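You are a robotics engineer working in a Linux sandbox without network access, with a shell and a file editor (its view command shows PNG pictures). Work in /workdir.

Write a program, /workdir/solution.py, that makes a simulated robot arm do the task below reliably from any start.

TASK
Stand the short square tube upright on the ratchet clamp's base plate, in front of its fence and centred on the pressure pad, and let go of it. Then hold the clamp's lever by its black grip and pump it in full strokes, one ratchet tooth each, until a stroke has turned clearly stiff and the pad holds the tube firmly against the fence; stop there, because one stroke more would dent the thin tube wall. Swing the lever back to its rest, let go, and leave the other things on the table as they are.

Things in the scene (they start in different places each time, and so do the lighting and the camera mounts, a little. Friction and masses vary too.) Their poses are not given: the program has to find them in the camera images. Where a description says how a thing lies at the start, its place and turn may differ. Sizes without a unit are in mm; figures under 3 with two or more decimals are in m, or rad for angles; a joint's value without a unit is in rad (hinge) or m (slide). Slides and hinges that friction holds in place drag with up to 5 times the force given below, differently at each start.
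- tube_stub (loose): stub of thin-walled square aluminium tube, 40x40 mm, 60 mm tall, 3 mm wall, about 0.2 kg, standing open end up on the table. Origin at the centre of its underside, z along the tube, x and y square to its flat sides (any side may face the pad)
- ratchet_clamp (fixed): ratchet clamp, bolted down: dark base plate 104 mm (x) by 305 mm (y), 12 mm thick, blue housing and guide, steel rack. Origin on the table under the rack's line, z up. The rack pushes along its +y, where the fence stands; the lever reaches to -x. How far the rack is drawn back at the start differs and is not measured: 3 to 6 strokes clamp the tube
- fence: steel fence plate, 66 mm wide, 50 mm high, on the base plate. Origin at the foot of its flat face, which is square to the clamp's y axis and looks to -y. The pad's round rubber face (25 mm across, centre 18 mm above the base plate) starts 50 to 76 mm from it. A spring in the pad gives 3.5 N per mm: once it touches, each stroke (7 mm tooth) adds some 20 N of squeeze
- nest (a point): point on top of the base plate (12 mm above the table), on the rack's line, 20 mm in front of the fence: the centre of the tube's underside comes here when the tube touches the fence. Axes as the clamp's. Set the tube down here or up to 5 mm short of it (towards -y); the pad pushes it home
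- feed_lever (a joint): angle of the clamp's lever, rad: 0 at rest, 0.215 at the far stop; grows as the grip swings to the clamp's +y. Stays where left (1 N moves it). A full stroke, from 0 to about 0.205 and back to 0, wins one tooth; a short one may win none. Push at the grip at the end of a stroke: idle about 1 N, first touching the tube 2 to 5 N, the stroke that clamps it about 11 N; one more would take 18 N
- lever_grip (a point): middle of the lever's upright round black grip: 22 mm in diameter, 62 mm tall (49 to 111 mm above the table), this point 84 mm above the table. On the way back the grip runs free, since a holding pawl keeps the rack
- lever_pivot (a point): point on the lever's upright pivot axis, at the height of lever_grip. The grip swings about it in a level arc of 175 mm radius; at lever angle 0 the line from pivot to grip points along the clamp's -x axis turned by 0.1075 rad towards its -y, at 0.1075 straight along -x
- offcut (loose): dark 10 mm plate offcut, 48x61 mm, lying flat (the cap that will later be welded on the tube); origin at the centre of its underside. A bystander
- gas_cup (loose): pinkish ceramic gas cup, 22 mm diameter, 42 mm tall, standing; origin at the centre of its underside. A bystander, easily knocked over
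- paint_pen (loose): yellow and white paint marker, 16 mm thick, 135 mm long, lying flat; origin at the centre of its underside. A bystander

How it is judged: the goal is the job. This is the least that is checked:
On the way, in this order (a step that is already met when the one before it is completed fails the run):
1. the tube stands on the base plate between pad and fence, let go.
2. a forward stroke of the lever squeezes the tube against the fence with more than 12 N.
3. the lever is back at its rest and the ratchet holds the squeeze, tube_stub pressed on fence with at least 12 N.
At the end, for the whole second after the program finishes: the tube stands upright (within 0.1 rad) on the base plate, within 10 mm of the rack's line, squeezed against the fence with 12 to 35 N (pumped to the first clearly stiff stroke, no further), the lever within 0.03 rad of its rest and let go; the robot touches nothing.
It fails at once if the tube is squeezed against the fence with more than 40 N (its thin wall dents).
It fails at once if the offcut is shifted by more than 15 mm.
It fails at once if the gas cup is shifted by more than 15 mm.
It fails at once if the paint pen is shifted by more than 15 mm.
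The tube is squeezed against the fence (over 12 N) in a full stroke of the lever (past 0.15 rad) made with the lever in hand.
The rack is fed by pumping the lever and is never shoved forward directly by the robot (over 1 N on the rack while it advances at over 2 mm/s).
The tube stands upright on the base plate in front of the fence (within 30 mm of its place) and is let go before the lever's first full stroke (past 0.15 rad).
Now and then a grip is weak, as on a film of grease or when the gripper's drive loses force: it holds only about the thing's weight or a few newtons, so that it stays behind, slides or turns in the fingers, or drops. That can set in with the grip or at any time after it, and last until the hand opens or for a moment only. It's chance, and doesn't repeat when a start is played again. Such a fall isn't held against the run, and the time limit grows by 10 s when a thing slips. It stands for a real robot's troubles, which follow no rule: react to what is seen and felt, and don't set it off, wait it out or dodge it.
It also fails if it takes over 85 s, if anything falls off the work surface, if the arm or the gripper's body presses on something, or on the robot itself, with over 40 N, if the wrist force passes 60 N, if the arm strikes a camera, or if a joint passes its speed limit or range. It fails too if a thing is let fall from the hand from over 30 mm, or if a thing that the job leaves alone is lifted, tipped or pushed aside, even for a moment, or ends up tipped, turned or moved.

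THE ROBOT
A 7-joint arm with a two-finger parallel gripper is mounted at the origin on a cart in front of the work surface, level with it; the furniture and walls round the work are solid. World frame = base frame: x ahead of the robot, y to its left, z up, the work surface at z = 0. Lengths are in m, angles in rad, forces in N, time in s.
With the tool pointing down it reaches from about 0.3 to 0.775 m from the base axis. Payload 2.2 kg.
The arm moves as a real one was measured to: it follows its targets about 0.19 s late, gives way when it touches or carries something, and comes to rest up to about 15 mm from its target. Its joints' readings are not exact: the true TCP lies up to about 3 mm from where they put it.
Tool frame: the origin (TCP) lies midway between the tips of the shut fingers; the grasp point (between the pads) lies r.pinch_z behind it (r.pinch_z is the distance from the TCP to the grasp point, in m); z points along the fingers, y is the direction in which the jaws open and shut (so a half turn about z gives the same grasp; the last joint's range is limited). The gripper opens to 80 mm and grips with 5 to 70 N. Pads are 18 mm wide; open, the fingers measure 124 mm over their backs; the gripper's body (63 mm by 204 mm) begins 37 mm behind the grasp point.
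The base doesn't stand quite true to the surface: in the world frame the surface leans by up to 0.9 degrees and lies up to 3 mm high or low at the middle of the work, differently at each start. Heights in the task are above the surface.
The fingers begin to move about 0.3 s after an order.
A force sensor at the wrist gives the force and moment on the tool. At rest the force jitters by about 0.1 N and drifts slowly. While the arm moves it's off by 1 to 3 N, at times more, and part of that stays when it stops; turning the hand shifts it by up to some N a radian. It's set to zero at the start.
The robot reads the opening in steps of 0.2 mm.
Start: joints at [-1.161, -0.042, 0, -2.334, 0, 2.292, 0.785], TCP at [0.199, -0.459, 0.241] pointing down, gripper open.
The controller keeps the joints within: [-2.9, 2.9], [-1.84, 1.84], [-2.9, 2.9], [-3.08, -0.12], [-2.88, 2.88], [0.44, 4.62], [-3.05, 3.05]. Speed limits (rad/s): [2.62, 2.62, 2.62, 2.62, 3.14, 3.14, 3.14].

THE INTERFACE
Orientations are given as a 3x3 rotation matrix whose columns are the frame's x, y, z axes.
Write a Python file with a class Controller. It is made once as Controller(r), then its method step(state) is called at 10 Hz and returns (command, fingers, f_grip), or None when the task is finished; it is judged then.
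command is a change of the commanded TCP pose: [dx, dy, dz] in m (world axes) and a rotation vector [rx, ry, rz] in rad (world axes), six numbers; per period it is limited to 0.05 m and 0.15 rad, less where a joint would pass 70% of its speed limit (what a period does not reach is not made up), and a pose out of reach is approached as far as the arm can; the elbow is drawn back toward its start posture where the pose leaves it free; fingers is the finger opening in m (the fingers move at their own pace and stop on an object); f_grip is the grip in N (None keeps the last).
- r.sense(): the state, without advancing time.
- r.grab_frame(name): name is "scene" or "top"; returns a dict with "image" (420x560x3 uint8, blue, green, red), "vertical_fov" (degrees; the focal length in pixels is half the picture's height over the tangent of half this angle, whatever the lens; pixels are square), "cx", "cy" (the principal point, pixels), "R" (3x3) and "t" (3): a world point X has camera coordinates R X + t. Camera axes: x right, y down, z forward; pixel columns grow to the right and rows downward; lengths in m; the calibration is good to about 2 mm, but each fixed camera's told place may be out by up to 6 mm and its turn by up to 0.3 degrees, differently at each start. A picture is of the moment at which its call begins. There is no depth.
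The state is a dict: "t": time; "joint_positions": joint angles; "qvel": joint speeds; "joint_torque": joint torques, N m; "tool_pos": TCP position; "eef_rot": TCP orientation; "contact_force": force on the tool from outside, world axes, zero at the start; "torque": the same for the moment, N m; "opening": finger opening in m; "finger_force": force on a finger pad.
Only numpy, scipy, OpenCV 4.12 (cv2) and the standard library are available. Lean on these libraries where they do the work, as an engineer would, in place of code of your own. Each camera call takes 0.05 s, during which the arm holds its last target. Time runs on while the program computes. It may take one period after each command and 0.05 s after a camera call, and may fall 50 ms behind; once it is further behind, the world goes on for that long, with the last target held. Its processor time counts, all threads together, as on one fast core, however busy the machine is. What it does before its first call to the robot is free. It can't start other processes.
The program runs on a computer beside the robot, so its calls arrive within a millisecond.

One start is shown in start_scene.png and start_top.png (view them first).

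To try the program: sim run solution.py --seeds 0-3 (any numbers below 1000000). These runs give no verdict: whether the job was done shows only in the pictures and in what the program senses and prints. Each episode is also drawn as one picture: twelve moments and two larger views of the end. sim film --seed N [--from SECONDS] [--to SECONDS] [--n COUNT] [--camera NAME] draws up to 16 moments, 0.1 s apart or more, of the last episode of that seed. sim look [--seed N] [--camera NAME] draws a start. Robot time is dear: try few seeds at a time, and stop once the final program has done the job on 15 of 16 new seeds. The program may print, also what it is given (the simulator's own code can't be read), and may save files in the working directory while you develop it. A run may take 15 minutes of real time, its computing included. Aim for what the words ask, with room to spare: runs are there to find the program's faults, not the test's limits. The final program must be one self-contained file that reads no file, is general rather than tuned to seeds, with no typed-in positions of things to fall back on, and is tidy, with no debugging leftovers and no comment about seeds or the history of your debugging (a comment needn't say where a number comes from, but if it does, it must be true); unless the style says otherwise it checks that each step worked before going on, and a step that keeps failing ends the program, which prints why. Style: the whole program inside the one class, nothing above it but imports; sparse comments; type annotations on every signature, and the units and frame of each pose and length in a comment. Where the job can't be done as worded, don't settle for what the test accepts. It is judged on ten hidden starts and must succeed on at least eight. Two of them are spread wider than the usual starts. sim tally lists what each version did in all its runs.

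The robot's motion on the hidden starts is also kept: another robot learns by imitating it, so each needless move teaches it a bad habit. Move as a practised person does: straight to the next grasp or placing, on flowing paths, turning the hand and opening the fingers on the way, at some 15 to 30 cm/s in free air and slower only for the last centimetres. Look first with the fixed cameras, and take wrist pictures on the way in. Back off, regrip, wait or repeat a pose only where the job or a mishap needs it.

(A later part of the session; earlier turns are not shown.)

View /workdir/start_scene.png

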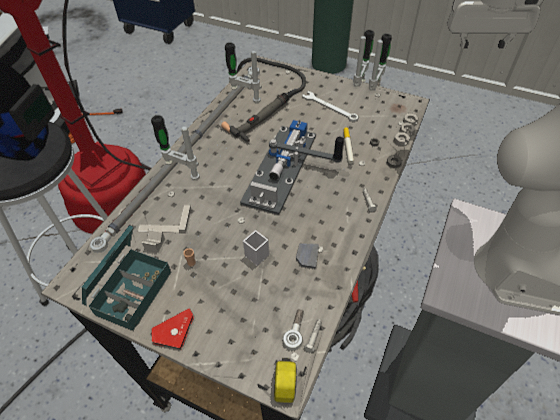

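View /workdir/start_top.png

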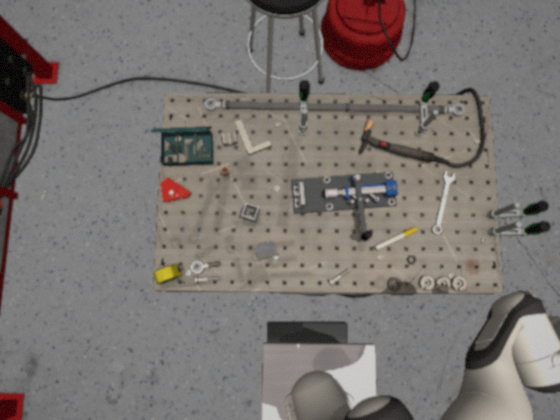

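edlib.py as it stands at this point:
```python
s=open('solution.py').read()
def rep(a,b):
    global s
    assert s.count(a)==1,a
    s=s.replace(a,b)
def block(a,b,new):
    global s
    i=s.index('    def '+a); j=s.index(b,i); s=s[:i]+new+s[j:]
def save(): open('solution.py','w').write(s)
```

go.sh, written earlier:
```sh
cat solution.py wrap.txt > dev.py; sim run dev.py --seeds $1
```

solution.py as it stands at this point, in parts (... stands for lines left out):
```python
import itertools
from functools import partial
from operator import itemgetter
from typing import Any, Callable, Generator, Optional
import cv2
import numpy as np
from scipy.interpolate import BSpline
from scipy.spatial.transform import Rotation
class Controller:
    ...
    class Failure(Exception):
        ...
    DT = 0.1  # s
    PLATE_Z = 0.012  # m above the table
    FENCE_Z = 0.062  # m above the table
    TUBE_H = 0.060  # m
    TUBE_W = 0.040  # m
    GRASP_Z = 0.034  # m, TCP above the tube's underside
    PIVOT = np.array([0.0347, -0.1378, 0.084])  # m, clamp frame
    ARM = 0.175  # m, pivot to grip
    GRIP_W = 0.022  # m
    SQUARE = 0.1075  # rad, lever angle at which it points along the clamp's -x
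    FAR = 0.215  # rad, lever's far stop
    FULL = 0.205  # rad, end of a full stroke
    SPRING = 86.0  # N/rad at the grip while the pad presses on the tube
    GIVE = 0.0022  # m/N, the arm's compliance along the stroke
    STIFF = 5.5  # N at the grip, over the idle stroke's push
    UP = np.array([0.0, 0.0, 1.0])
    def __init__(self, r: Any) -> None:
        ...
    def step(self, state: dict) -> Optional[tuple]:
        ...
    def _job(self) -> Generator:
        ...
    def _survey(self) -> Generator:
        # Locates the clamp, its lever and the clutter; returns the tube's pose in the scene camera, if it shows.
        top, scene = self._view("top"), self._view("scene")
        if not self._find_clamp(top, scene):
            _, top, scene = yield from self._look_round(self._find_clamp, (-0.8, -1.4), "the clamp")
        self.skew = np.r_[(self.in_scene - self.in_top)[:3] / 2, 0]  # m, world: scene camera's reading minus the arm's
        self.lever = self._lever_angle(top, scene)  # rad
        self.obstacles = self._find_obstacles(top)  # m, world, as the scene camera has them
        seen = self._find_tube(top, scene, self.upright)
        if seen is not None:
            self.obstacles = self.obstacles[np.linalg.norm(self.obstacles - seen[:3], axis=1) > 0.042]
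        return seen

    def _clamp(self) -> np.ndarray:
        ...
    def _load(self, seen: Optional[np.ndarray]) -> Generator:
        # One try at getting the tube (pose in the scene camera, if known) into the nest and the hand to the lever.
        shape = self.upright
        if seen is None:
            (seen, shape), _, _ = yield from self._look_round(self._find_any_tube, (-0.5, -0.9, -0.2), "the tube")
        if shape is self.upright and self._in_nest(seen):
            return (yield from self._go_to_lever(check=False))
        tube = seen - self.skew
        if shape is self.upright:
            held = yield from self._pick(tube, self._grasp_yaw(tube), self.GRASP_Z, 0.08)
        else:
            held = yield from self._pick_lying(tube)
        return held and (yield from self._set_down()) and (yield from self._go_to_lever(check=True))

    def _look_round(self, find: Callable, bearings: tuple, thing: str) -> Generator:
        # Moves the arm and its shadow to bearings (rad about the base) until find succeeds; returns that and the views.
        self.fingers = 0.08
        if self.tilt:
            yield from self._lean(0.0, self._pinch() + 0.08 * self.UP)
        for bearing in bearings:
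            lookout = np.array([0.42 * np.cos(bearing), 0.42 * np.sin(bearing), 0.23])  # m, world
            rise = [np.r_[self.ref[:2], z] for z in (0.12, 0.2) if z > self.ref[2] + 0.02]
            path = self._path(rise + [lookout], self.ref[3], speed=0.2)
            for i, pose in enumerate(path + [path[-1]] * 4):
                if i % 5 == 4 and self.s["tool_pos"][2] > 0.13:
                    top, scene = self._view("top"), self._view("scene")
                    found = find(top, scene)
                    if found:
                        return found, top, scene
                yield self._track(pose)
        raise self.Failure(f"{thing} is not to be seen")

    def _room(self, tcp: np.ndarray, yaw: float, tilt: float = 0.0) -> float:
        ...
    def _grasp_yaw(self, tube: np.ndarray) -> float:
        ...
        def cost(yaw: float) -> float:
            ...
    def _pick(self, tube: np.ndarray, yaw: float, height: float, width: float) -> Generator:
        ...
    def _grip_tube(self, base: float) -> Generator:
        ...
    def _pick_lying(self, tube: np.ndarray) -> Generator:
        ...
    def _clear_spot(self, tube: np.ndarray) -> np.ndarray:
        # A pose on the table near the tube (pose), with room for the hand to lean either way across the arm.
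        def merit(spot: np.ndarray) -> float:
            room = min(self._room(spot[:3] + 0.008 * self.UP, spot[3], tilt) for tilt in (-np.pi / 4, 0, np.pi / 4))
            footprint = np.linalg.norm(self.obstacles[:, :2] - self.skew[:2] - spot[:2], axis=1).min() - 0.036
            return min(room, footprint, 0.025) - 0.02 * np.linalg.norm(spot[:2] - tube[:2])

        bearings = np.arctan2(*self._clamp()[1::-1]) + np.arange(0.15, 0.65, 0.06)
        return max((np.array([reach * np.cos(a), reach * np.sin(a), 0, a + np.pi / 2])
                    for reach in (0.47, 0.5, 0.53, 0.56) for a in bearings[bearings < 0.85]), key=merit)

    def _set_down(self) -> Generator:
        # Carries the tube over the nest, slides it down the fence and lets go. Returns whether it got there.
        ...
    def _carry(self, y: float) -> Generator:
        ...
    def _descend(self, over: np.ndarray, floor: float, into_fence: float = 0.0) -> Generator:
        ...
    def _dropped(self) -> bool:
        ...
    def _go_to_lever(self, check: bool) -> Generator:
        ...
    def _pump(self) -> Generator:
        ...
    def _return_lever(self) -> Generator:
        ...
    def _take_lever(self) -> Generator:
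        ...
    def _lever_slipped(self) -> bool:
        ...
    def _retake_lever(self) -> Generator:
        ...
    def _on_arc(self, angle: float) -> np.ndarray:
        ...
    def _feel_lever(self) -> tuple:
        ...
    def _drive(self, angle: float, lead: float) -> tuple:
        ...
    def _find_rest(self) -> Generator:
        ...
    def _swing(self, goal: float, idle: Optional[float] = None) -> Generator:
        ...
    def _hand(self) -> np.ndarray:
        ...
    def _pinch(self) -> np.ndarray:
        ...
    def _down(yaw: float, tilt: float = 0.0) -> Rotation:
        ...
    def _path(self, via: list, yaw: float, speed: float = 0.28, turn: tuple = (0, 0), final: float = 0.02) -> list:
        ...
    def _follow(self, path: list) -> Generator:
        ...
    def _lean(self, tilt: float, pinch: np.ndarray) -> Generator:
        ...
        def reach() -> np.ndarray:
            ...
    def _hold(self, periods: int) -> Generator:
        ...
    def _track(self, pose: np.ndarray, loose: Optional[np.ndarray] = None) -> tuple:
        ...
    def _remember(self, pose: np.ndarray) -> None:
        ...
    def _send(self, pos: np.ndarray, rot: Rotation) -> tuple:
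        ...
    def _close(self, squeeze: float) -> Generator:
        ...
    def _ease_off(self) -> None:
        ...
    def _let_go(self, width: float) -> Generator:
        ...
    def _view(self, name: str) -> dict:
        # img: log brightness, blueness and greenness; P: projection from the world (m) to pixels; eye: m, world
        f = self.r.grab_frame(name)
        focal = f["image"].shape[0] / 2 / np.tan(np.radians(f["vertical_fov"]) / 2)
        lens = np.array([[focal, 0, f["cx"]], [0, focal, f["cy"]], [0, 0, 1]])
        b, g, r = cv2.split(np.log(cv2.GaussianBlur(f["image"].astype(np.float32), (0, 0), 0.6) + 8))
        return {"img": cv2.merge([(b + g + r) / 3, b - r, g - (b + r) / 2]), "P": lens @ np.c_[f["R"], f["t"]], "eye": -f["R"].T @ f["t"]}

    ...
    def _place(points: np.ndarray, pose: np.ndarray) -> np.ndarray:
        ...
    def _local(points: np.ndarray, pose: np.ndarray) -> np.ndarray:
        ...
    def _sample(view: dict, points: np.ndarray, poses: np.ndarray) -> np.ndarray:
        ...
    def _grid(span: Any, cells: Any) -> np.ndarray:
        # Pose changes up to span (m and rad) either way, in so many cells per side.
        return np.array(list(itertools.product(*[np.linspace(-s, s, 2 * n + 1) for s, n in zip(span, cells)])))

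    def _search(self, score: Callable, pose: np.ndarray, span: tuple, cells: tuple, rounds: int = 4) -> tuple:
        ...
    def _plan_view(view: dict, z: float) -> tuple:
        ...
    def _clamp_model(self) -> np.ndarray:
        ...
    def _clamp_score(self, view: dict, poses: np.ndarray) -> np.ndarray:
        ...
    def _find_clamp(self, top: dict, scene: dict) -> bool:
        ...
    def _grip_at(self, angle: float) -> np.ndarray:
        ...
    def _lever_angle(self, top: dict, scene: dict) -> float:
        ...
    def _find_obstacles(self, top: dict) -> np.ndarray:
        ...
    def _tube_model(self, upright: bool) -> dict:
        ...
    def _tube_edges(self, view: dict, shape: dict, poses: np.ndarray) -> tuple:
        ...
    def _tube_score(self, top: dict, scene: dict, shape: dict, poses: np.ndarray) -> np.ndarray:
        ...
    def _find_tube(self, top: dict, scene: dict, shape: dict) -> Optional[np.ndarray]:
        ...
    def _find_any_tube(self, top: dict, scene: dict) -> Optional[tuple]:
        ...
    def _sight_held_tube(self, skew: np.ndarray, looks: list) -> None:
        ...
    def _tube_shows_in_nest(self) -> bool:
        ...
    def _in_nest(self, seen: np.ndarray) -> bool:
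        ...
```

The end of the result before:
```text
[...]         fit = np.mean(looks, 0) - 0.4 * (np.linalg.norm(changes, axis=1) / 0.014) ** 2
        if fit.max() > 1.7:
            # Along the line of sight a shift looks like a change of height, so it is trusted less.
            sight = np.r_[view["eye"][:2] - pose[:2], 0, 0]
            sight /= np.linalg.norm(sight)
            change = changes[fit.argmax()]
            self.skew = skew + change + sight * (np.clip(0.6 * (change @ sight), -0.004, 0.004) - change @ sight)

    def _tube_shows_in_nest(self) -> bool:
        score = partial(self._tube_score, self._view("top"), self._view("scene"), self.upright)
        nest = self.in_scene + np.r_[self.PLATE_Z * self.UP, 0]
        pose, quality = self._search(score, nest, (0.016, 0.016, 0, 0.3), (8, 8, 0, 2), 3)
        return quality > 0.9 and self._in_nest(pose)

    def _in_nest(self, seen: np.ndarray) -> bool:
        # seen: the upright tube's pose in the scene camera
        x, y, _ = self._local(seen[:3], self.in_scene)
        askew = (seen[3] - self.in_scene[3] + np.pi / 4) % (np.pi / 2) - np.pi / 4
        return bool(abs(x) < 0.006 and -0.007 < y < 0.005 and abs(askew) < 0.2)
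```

```bash
cd /workdir; cat > ed7.py <<'E'
from edlib import *
rep("""self._look_round(self._find_clamp, (-0.8, -1.4), "the clamp")""","""self._look_round(self._find_clamp, ((-0.8, 0.42), (-1.1, 0.34)), "the clamp")""")
rep("""            (seen, shape), _, _ = yield from self._look_round(self._find_any_tube, (-0.5, -0.9, -0.2), "the tube")""",
"""            lookouts = (-0.5, 0.42), (-0.9, 0.38), (-0.45, 0.6)
            (seen, shape), _, _ = yield from self._look_round(self._find_any_tube, lookouts, "the tube")""")
rep("""bearings: tuple, thing: str) -> Generator:
        # Moves the arm and its shadow to bearings (rad about the base) until find succeeds; returns that and the views.""",
"""lookouts: tuple, thing: str) -> Generator:
        # Moves the arm and its shadow aside until find succeeds; returns its result and the views.
        # lookouts: the hand's bearing (rad) and reach (m) from the base""")
rep("""        for bearing in bearings:
            lookout = np.array([0.42 * np.cos(bearing), 0.42 * np.sin(bearing), 0.23])""","""        for bearing, reach in lookouts:
            lookout = np.array([reach * np.cos(bearing), reach * np.sin(bearing), 0.23])""")
rep("bearings = np.arctan2(*self._clamp()[1::-1]) + np.arange(0.15, 0.65, 0.06)","""x, y = self._clamp()[:2]
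        bearings = np.minimum(np.arctan2(y, x) + np.arange(0.15, 0.65, 0.06), 0.85)  # rad about the base""")
rep("bearings[bearings < 0.85]","bearings")
rep("""        return {"img": cv2.merge([(b + g + r) / 3, b - r, g - (b + r) / 2]), "P": lens""","""        image = cv2.merge([(b + g + r) / 3, b - r, g - (b + r) / 2])
        return {"img": image, "P": lens""")
rep("""# Pose changes up to span (m and rad) either way,""","""# Pose changes up to span (m and rad, world) either way,""")
save()
E
python3 ed7.py; python3 fin.py 2f94_18 44f9_19; (cat solution.py wrap.txt; echo "OFF=[0.013,-0.003]"; cat inj3.txt) > dev_inj.py; sim run dev_inj.py --seeds 13; sed -n 295,540p solution.py
```

```text
2f94_18 final [  2.1   1.4  42.0] q 1.66 found True hand [  1.3  -5.8] vis err x 0.9 prior err x -7.9
44f9_19 final [  1.5   1.0  -7.2] q 1.56 found True hand [  0.7  -8.8] vis err x 0.9 prior err x 0.7
mean [  1.8   0.9  -3.6   1.0] sd [  0.3   0.0   4.3   0.3]
seed 13: ran (36.61 s, 0.21 s of it while the program computed)
  peaks (forces smoothed over 0.04 s; joint_speed as a share of its limit): {'wrist_N': 16.7, 'joint_speed': 0.52}
  printed:
    The tube is not seen in the nest.
    Stroke 1: 4.8 N
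    Stroke 2: 4.9 N
    Stroke 3: 5.2 N
    Stroke 4: 7.2 N
    Stroke 5: 15.5 N
    LOG c62b_20
seed 13 drawn, picture: /workdir/pics/film_45_13.png
1 run
            yield self._track(pose)
        return True

    def _pump(self) -> Generator:
        yield from self._take_lever()
        arm = self._place(self._grip_at(self.lever) - self.PIVOT, self._clamp() * [0, 0, 0, 1])
        self.hub = np.r_[self._pinch() - arm, self._clamp()[3]]  # pose of the pivot, with the clamp's axes
        self.offset = self.sent_pos - self._on_arc(self.lever)[:3]  # m, world: target minus hand, unloaded
        yield from self._find_rest()
        easy, in_doubt = [], False  # N: pushes of the strokes so far
        for stroke in range(1, 11):
            idle = float(np.median(easy)) if easy else None
            push = yield from self._swing(self.FULL, idle if in_doubt else None)
            yield from self._return_lever()
            if push is None:
                in_doubt = True
                continue
            print(f"Stroke {stroke}: {push:.1f} N")
            extra = push - idle if easy else 0.0
            if extra > self.STIFF:
                return
            in_doubt = extra > self.STIFF - 1.5
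            easy.append(push)
        raise self.Failure("no stroke turned stiff")

    def _return_lever(self) -> Generator:
        for _ in range(4):
            if self._lever_slipped():
                yield from self._retake_lever()
            if (yield from self._swing(0.0)) is not None:
                return
        raise self.Failure("the lever does not go back to its rest")

    def _take_lever(self) -> Generator:
        for _ in range(3):
            self.width = yield from self._close(30.0)  # m
            if abs(self.width - self.GRIP_W) < 0.003:
                self.lead = 0.0  # m along the arc, by which the target pulls ahead
                return
            yield from self._let_go(0.07)
        raise self.Failure("the lever's grip is not in the fingers")

    def _lever_slipped(self) -> bool:
        return abs(self.s["opening"] - self.width) > 0.006

    def _retake_lever(self) -> Generator:
        print("The hold on the lever gave way.")
        angle, tare = np.clip(self._feel_lever()[0], 0.01, 0.15), self.tare
        yield from self._let_go(0.07)
        yield from self._follow(self._path([self._on_arc(angle)[:3]], self._on_arc(angle)[3]))
        yield from self._take_lever()
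        self.tare = tare

    def _on_arc(self, angle: float) -> np.ndarray:
        # The hand's pose at a lever angle (rad).
        pinch = self._place(self._grip_at(angle) - self.PIVOT, self.hub)
        return np.r_[pinch - self.r.pinch_z * self.UP, self.hub[3] + self.SQUARE - angle]

    def _feel_lever(self) -> tuple:
        # Lever angle (rad) and forward push at the grip (N), from the hand's moment about the pivot.
        arm = self._local(self._pinch(), self.hub)
        moment = np.cross(self._pinch() - self.hub[:3], self.s["contact_force"] - self.tare[:3])[2]
        moment += self.s["torque"][2] - self.tare[5]
        push = moment / self.ARM
        play = 0.00003 * push + np.sign(push) * max(self.s["opening"] - self.width, 0) / 2  # m, in the fingers
        return self.SQUARE + np.arctan2(arm[1], -arm[0]) - play / self.ARM, push

    def _drive(self, angle: float, lead: float) -> tuple:
        # One period on the arc at a lever angle (rad), pulling ahead by lead (m) and yielding across the arc.
        pose = self._on_arc(angle)
        ahead = np.array([-np.sin(pose[3]), np.cos(pose[3]), 0])
        force = self.s["contact_force"] - self.tare[:3]
        self.offset += 0.0002 * (force - ahead * (force @ ahead))
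        self.lead += np.clip(np.clip(lead, -0.05, 0.05) - self.lead, -0.015, 0.015)
        self._remember(pose)
        return self._send(pose[:3] + self.offset + self.lead * ahead, Rotation.from_rotvec(self.trim[3:]) * self._down(pose[3]))

    def _find_rest(self) -> Generator:
        # Draws the lever back until its stop is felt, and measures angles from there.
        aim, angles = self._feel_lever()[0], []
        for _ in range(50):
            if self._lever_slipped():
                yield from self._retake_lever()
                aim, angles = self._feel_lever()[0], []
            angle, push = self._feel_lever()
            angles.append(angle)
            if len(angles) > 4 and angles[-3] - angle < 0.003 and push < -8.5:
                self.hub[:3] += self._on_arc(angle)[:3] - self._on_arc(0.0)[:3]
                return
            aim -= 0.018
            yield self._drive(max(aim, angle - 0.04), -0.008 + self.ARM * min(aim - angle + 0.04, 0))
        raise self.Failure("the lever's rest stop was not felt")

    def _swing(self, goal: float, idle: Optional[float] = None) -> Generator:
        # Swings the lever to goal (rad). Returns the push (N) late in the swing, or None if the hold gave way.
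        # Given the idle push (N), it breaks off a stroke that starts so stiff that its end would dent the tube.
        start = self._feel_lever()[0]
        way, lag, late, aims = np.sign(goal - start), 0.0, [], [start] * 3
        for i in range(1, 40):
            if self._lever_slipped():
                return None
            angle, push = self._feel_lever()
            left = way * (goal - angle)
            if left < 0.006:
                return float(np.median(late + [way * push]))
            if idle is not None and push - idle > self.STIFF and push - idle + self.SPRING * left > 16:
                return push
            if left < 0.035:
                late.append(way * push)
            aims.append(start + (goal + 0.003 * way - start) * np.interp(i, [0, 1, 6, 7, 8, 9], [0, 0.1, 0.76, 0.87, 0.95, 1]))
            if i > 4:
                lag += 0.3 * self.ARM * way * (aims[-4] - angle) + 0.0008 * (i > 7)
            yield self._drive(aims[-1], way * (0.004 + 0.8 * self.GIVE * np.clip(way * push, 2.5, 14) + lag))
        raise self.Failure("the lever is stuck")

    # ---- moving ----

    def _hand(self) -> np.ndarray:
        rot = self.s["eef_rot"]
        yaw = np.arctan2(rot[1, 0], rot[0, 0])
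        return np.r_[self.s["tool_pos"], yaw + 2 * np.pi * (yaw < -2.2)]

    def _pinch(self) -> np.ndarray:
        # The grasp point; m, world.
        return self.s["tool_pos"] - self.r.pinch_z * self.s["eef_rot"][:, 2]

    @staticmethod
    def _down(yaw: float, tilt: float = 0.0) -> Rotation:
        return Rotation.from_euler("xyz", [np.pi, -tilt, yaw])

    def _path(self, via: list, yaw: float, speed: float = 0.28, turn: tuple = (0, 0), final: float = 0.02) -> list:
        # One pose per period along a spline through via (m, world), at up to speed and ending at final (m/s).
        # The hand turns to yaw (rad), except in the first and last stretches, whose lengths (m) are turn.
        moving = np.linalg.norm(self.velocity)
        points = np.array([self.ref[:3]] + [self.ref[:3] + 0.25 * self.velocity] * int(moving > 0.08) + via)
        degree = min(2, len(points) - 1)
        knots = np.r_[[0] * degree, np.linspace(0, 1, len(points) - degree + 1), [1] * degree]
        curve = BSpline(knots, points, degree)(np.linspace(0, 1, 200))
        steps = np.linalg.norm(np.diff(curve, axis=0), axis=1) + 1e-9
        run = np.r_[0, np.cumsum(steps)]
        share = np.clip((run - turn[0]) / max(run[-1] - sum(turn), 0.01), 0, 1)
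        rate = np.cumsum(np.minimum(np.minimum(share, 1 - share), 0.2) * np.r_[0, steps])
        poses = np.c_[curve, self.ref[3] + (yaw - self.ref[3]) * rate / max(rate[-1], 1e-12)]
        bend = np.linalg.norm(np.gradient(np.diff(curve, axis=0) / steps[:, None], axis=0), axis=1) / steps + 1e-9
        pace = np.minimum(np.sqrt(0.7 / bend).clip(0.05, speed), 1.25 * steps / (np.abs(np.diff(poses[:, 3])) + 1e-12))
        pace[0], pace[-1] = min(pace[0], max(moving, 0.04)), final
        for i in range(1, len(pace)):
            pace[i] = min(pace[i], np.sqrt(pace[i - 1] ** 2 + 2 * 0.5 * steps[i]))
        for i in range(len(pace) - 2, -1, -1):
            pace[i] = min(pace[i], np.sqrt(pace[i + 1] ** 2 + 2 * 0.25 * steps[i]))
        clock = np.r_[0, np.cumsum(steps / pace)]
        ticks = np.linspace(0, clock[-1], int(np.ceil(clock[-1] / self.DT)) + 1)[1:]
        return list(np.array([np.interp(ticks, clock, column) for column in poses.T]).T)

    def _follow(self, path: list) -> Generator:
        for pose in path:
            yield self._track(pose)

    def _lean(self, tilt: float, pinch: np.ndarray) -> Generator:
        # Tilts the hand to tilt (rad) while the grasp point moves straight to pinch (m, world).
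        def reach() -> np.ndarray:
            return self._down(self.ref[3], self.tilt).apply(self.r.pinch_z * self.UP)

        first, start = self.tilt, self.ref[:3] - reach()
        periods = int(max(abs(tilt - first) / 0.06, np.linalg.norm(pinch - start) / 0.008)) + 2
        for share in (1 - np.cos(np.linspace(0, np.pi, periods + 1)[1:])) / 2:
            self.tilt = tilt + (first - tilt) * (1 - share)
            yield self._track(np.r_[start + share * (pinch - start) + reach(), self.ref[3]])

    def _hold(self, periods: int) -> Generator:
        yield from self._follow([self.ref] * periods)

    def _track(self, pose: np.ndarray, loose: Optional[np.ndarray] = None) -> tuple:
        # One period towards a pose, correcting what the arm misses beyond its usual lag, except along loose (world).
        trail = np.array(self.trail)
        then = self.s["t"] - np.array([0.17, 0.27, 0.37])
        due = np.array([np.interp(then, trail[:, 0], column).mean() for column in trail.T[1:]])
        turn = self._down(*due[3:]) * Rotation.from_matrix(self.s["eef_rot"]).inv()
        miss = np.r_[due[:3] - self.s["tool_pos"], turn.as_rotvec()]
        if loose is not None:
            miss[:3] -= loose * (miss[:3] @ loose)
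        limit = np.repeat([0.02, 0.06], 3)
        self.trim = np.clip(self.trim + 0.15 * miss, -limit, limit)
        extra = self.trim + 0.35 * np.clip(miss, -limit, limit)
        self._remember(pose)
        extra[:3] += 0.003 * np.tanh(self.velocity / 0.03)  # against the joints' friction
        return self._send(pose[:3] + extra[:3], Rotation.from_rotvec(extra[3:]) * self._down(pose[3], self.tilt))

    def _remember(self, pose: np.ndarray) -> None:
        self.velocity = (pose[:3] - self.ref[:3]) / self.DT
        self.ref = np.array(pose)
        self.trail = self.trail[-6:] + [np.r_[self.r.sense()["t"], pose, self.tilt]]

    def _send(self, pos: np.ndarray, rot: Rotation) -> tuple:
        # The command that moves the TCP's target to pos (m, world) and rot, within one period's limits.
        move, turn = pos - self.sent_pos, (rot * self.sent_rot.inv()).as_rotvec()
        move *= min(1, 0.045 / (np.linalg.norm(move) + 1e-12))
        turn *= min(1, 0.145 / (np.linalg.norm(turn) + 1e-12))
        self.sent_pos = self.sent_pos + move
        self.sent_rot = Rotation.from_rotvec(turn) * self.sent_rot
        return np.r_[move, turn], self.fingers, self.squeeze

    def _close(self, squeeze: float) -> Generator:
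        # Shuts the fingers with squeeze (N); returns the width (m) they stop at.
        self.fingers, self.squeeze = 0.0, squeeze
        free = []
        for i in range(16):
            before = self.s["opening"]
            if i < 6:
                free.append(np.r_[self.s["contact_force"], self.s["torque"]])
            yield self._track(self.ref)
            if i > 4 and (self.s["finger_force"] > squeeze / 2 or abs(self.s["opening"] - before) < 0.0005):
                break
        self.tare = np.mean(free[3:], 0)  # N and N m, world: the sensor's reading with nothing touched
        return self.s["opening"]

    def _ease_off(self) -> None:
        # Stops pushing: the reference goes to where the hand is.
        self.ref = np.r_[self.s["tool_pos"], self.ref[3]]
        self.trail = [np.r_[self.s["t"], self.ref, self.tilt]]
        self.velocity = np.zeros(3)
        self.trim[:3] *= 0.5

    def _let_go(self, width: float) -> Generator:
        # Opens the fingers to width (m) and waits until they are off the thing.
        held, self.fingers = self.s["opening"], width
        self._ease_off()
        for _ in range(15):
            yield self._track(self.ref)
            if self.s["opening"] > min(held + 0.008, width - 0.002):
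                return
        raise self.Failure("the fingers do not open")

    # ---- seeing ----

    def _view(self, name: str) -> dict:
        # img: log brightness, blueness and greenness; P: projection from the world (m) to pixels; eye: m, world
        f = self.r.grab_frame(name)
        focal = f["image"].shape[0] / 2 / np.tan(np.radians(f["vertical_fov"]) / 2)
        lens = np.array([[focal, 0, f["cx"]], [0, focal, f["cy"]], [0, 0, 1]])
        b, g, r = cv2.split(np.log(cv2.GaussianBlur(f["image"].astype(np.float32), (0, 0), 0.6) + 8))
        image = cv2.merge([(b + g + r) / 3, b - r, g - (b + r) / 2])
        return {"img": image, "P": lens @ np.c_[f["R"], f["t"]], "eye": -f["R"].T @ f["t"]}

    @staticmethod
    def _place(points: np.ndarray, pose: np.ndarray) -> np.ndarray:
```

```bash
cd /workdir; sh go.sh 11; python3 fin.py c62b_20 $(ls -t logs | head -1 | sed 's/.pkl//'); sim run solution.py --seeds 100-107
```

```text
seed 11: ran (27.9 s, 0.15 s of it while the program computed)
  peaks (forces smoothed over 0.04 s; joint_speed as a share of its limit): {'wrist_N': 16.69, 'joint_speed': 0.39}
  printed:
    Stroke 1: 4.3 N
    Stroke 2: 5.0 N
    Stroke 3: 4.8 N
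    Stroke 4: 6.5 N
    Stroke 5: 14.8 N
    LOG 2f94_21
seed 11 drawn, picture: /workdir/pics/film_46_11.png
1 run
c62b_20 final [  2.7  -0.0   3.2] q 1.59 found True hand [  0.4   1.5] vis err x 2.3 prior err x 0.0
2f94_21 final [ -1.8   1.2  11.2] q 1.77 found True hand [  1.0  -3.0] vis err x -2.9 prior err x -7.4
mean [  0.4  -0.3  -3.7   0.7] sd [  2.3   2.6   3.7   0.3]
seed 100: ran (26.67 s, 0.12 s of it while the program computed)
  peaks (forces smoothed over 0.04 s; joint_speed as a share of its limit): {'wrist_N': 17.05, 'joint_speed': 0.34}
  printed:
    Stroke 1: 4.1 N
    Stroke 2: 3.4 N
    Stroke 3: 4.1 N
    Stroke 4: 5.5 N
    Stroke 5: 14.5 N
seed 101: ran (28.0 s, 0.15 s of it while the program computed)
  peaks (forces smoothed over 0.04 s; joint_speed as a share of its limit): {'wrist_N': 15.01, 'joint_speed': 0.38}
  printed:
    Stroke 1: 2.3 N
    Stroke 2: 1.9 N
    Stroke 3: 2.1 N
    Stroke 4: 4.7 N
    Stroke 5: 12.4 N
seed 102: ran (25.8 s, 0.15 s of it while the program computed)
  peaks (forces smoothed over 0.04 s; joint_speed as a share of its limit): {'wrist_N': 13.85, 'joint_speed': 0.47}
  printed:
    Stroke 1: 4.0 N
    Stroke 2: 3.6 N
    Stroke 3: 5.6 N
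    Stroke 4: 13.4 N
seed 103: ran (25.41 s, 0.16 s of it while the program computed)
  peaks (forces smoothed over 0.04 s; joint_speed as a share of its limit): {'wrist_N': 15.7, 'joint_speed': 0.33}
  printed:
    Stroke 1: 3.6 N
    Stroke 2: 3.6 N
    Stroke 3: 6.0 N
    Stroke 4: 14.4 N
seed 104: ran (24.68 s, 0.13 s of it while the program computed)
  peaks (forces smoothed over 0.04 s; joint_speed as a share of its limit): {'wrist_N': 15.8, 'joint_speed': 0.36}
  printed:
    Stroke 1: 5.0 N
    Stroke 2: 4.5 N
    Stroke 3: 7.2 N
    Stroke 4: 15.0 N
seed 105: ran (25.89 s, 0.14 s of it while the program computed)
  peaks (forces smoothed over 0.04 s; joint_speed as a share of its limit): {'wrist_N': 16.19, 'joint_speed': 0.4}
  printed:
    The tube is not seen in the nest.
    Stroke 1: 4.5 N
    Stroke 2: 4.7 N
    Stroke 3: 7.1 N
    Stroke 4: 14.9 N
seed 106: ran (25.09 s, 0.14 s of it while the program computed)
  peaks (forces smoothed over 0.04 s; joint_speed as a share of its limit): {'wrist_N': 15.64, 'joint_speed': 0.49}
  printed:
    Stroke 1: 4.3 N
    Stroke 2: 4.6 N
    Stroke 3: 7.4 N
    Stroke 4: 15.4 N
seed 107: ran (22.1 s, 0.15 s of it while the program computed)
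  peaks (forces smoothed over 0.04 s; joint_speed as a share of its limit): {'wrist_N': 15.12, 'joint_speed': 0.43}
  printed:
    Stroke 1: 3.2 N
    Stroke 2: 5.8 N
    Stroke 3: 14.9 N
seed 100 drawn, picture: /workdir/pics/film_54_100.png
seed 101 drawn, picture: /workdir/pics/film_54_101.png
seed 102 drawn, picture: /workdir/pics/film_54_102.png
seed 103 drawn, picture: /workdir/pics/film_54_103.png
seed 104 drawn, picture: /workdir/pics/film_54_104.png
seed 105 drawn, picture: /workdir/pics/film_54_105.png
seed 106 drawn, picture: /workdir/pics/film_54_106.png
seed 107 drawn, picture: /workdir/pics/film_54_107.png
8 run
```

View /workdir/pics/film_54_105.png

```bash
cd /workdir; sh go.sh 105; sim tally
```

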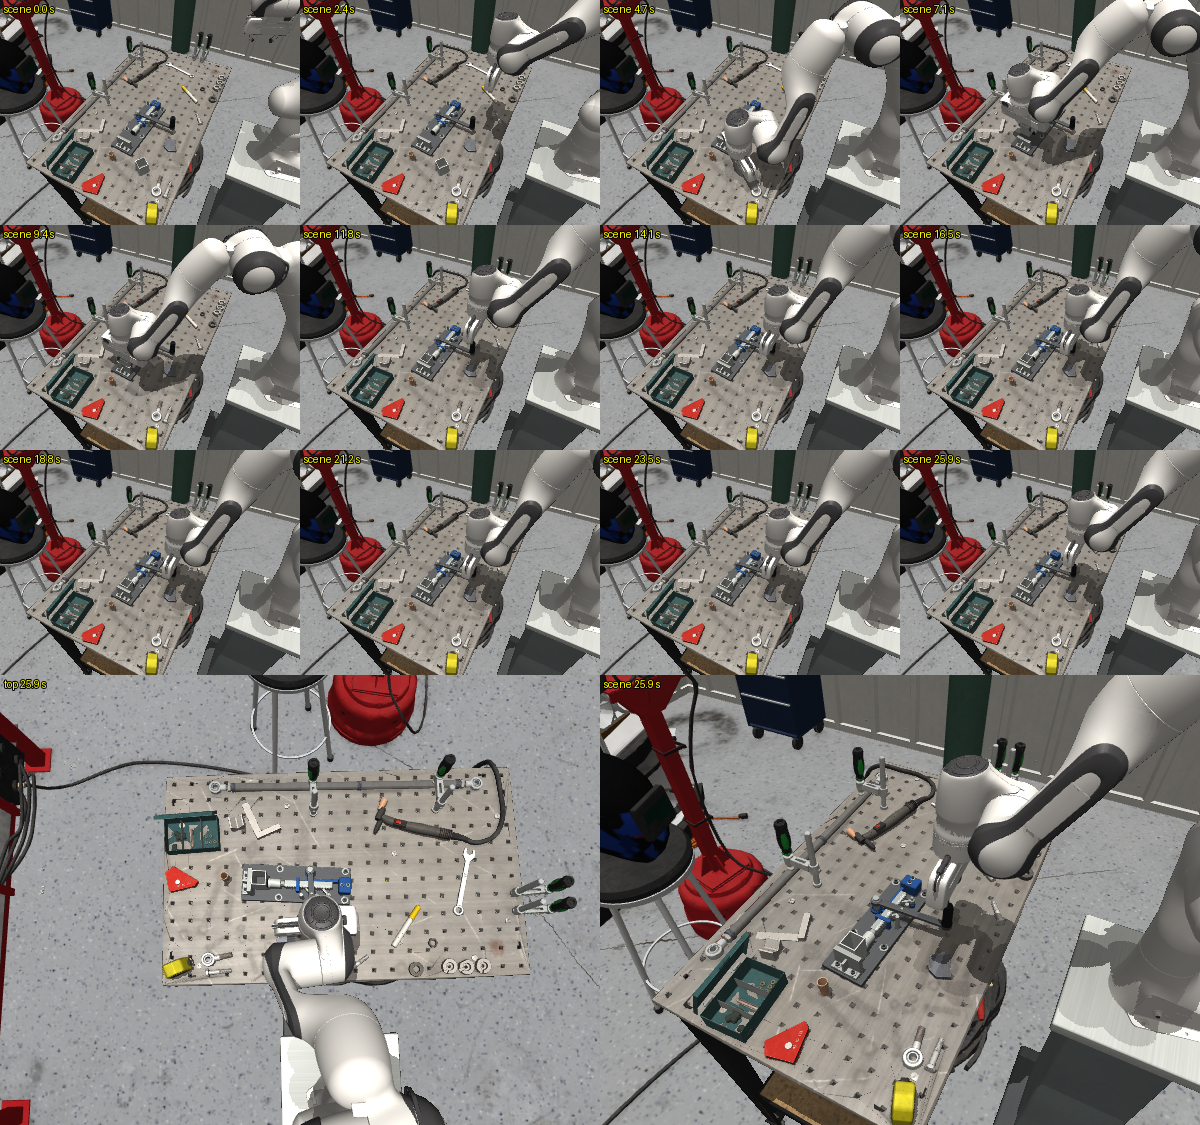

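```text
seed 105: ran (25.22 s, 0.17 s of it while the program computed)
  peaks (forces smoothed over 0.04 s; joint_speed as a share of its limit): {'wrist_N': 15.65, 'joint_speed': 0.4}
  printed:
    Stroke 1: 4.4 N
    Stroke 2: 4.0 N
    Stroke 3: 7.0 N
    Stroke 4: 14.7 N
    LOG 3f07_22
seed 105 drawn, picture: /workdir/pics/film_55_105.png
1 run
versions 1-6: 35 runs
version 7, dev_inj.py: 1 runs, on seeds 8; peak wrist force 3 N, highest fall 26 mm, largest shift of a thing to be left alone 0 mm
version 8, dev_inj.py: 1 runs, on seeds 7; peak wrist force 16 N, highest fall 0 mm, largest shift of a thing to be left alone 0 mm
version 9, dev_inj.py: 1 runs, on seeds 8; peak wrist force 15 N, highest fall 0 mm, largest shift of a thing to be left alone 0 mm
version 10, dev_inj.py: 1 runs, on seeds 7; peak wrist force 15 N, highest fall 86 mm, largest shift of a thing to be left alone 0 mm
version 11, dev_inj.py: 1 runs, on seeds 8; peak wrist force 15 N, highest fall 23 mm, largest shift of a thing to be left alone 0 mm
version 12, dev_inj.py: 1 runs, on seeds 9; peak wrist force 14 N, highest fall 0 mm, largest shift of a thing to be left alone 0 mm
version 13, dev_inj.py: 1 runs, on seeds 10; peak wrist force 15 N, highest fall 0 mm, largest shift of a thing to be left alone 0 mm
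version 14, dev_inj.py: 1 runs, on seeds 11; peak wrist force 17 N, highest fall 0 mm, largest shift of a thing to be left alone 0 mm
version 15, dev_inj.py: 1 runs, on seeds 12; peak wrist force 15 N, highest fall 0 mm, largest shift of a thing to be left alone 0 mm
version 16, dev_inj.py: 1 runs, on seeds 13; peak wrist force 17 N, highest fall 0 mm, largest shift of a thing to be left alone 0 mm
version 17, dev.py: 2 runs, on seeds 11,105; peak wrist force 17 N, highest fall 0 mm, largest shift of a thing to be left alone 0 mm
version 18, solution.py as it stands: 8 runs, on seeds 100-107; peak wrist force 17 N, highest fall 0 mm, largest shift of a thing to be left alone 0 mm
```

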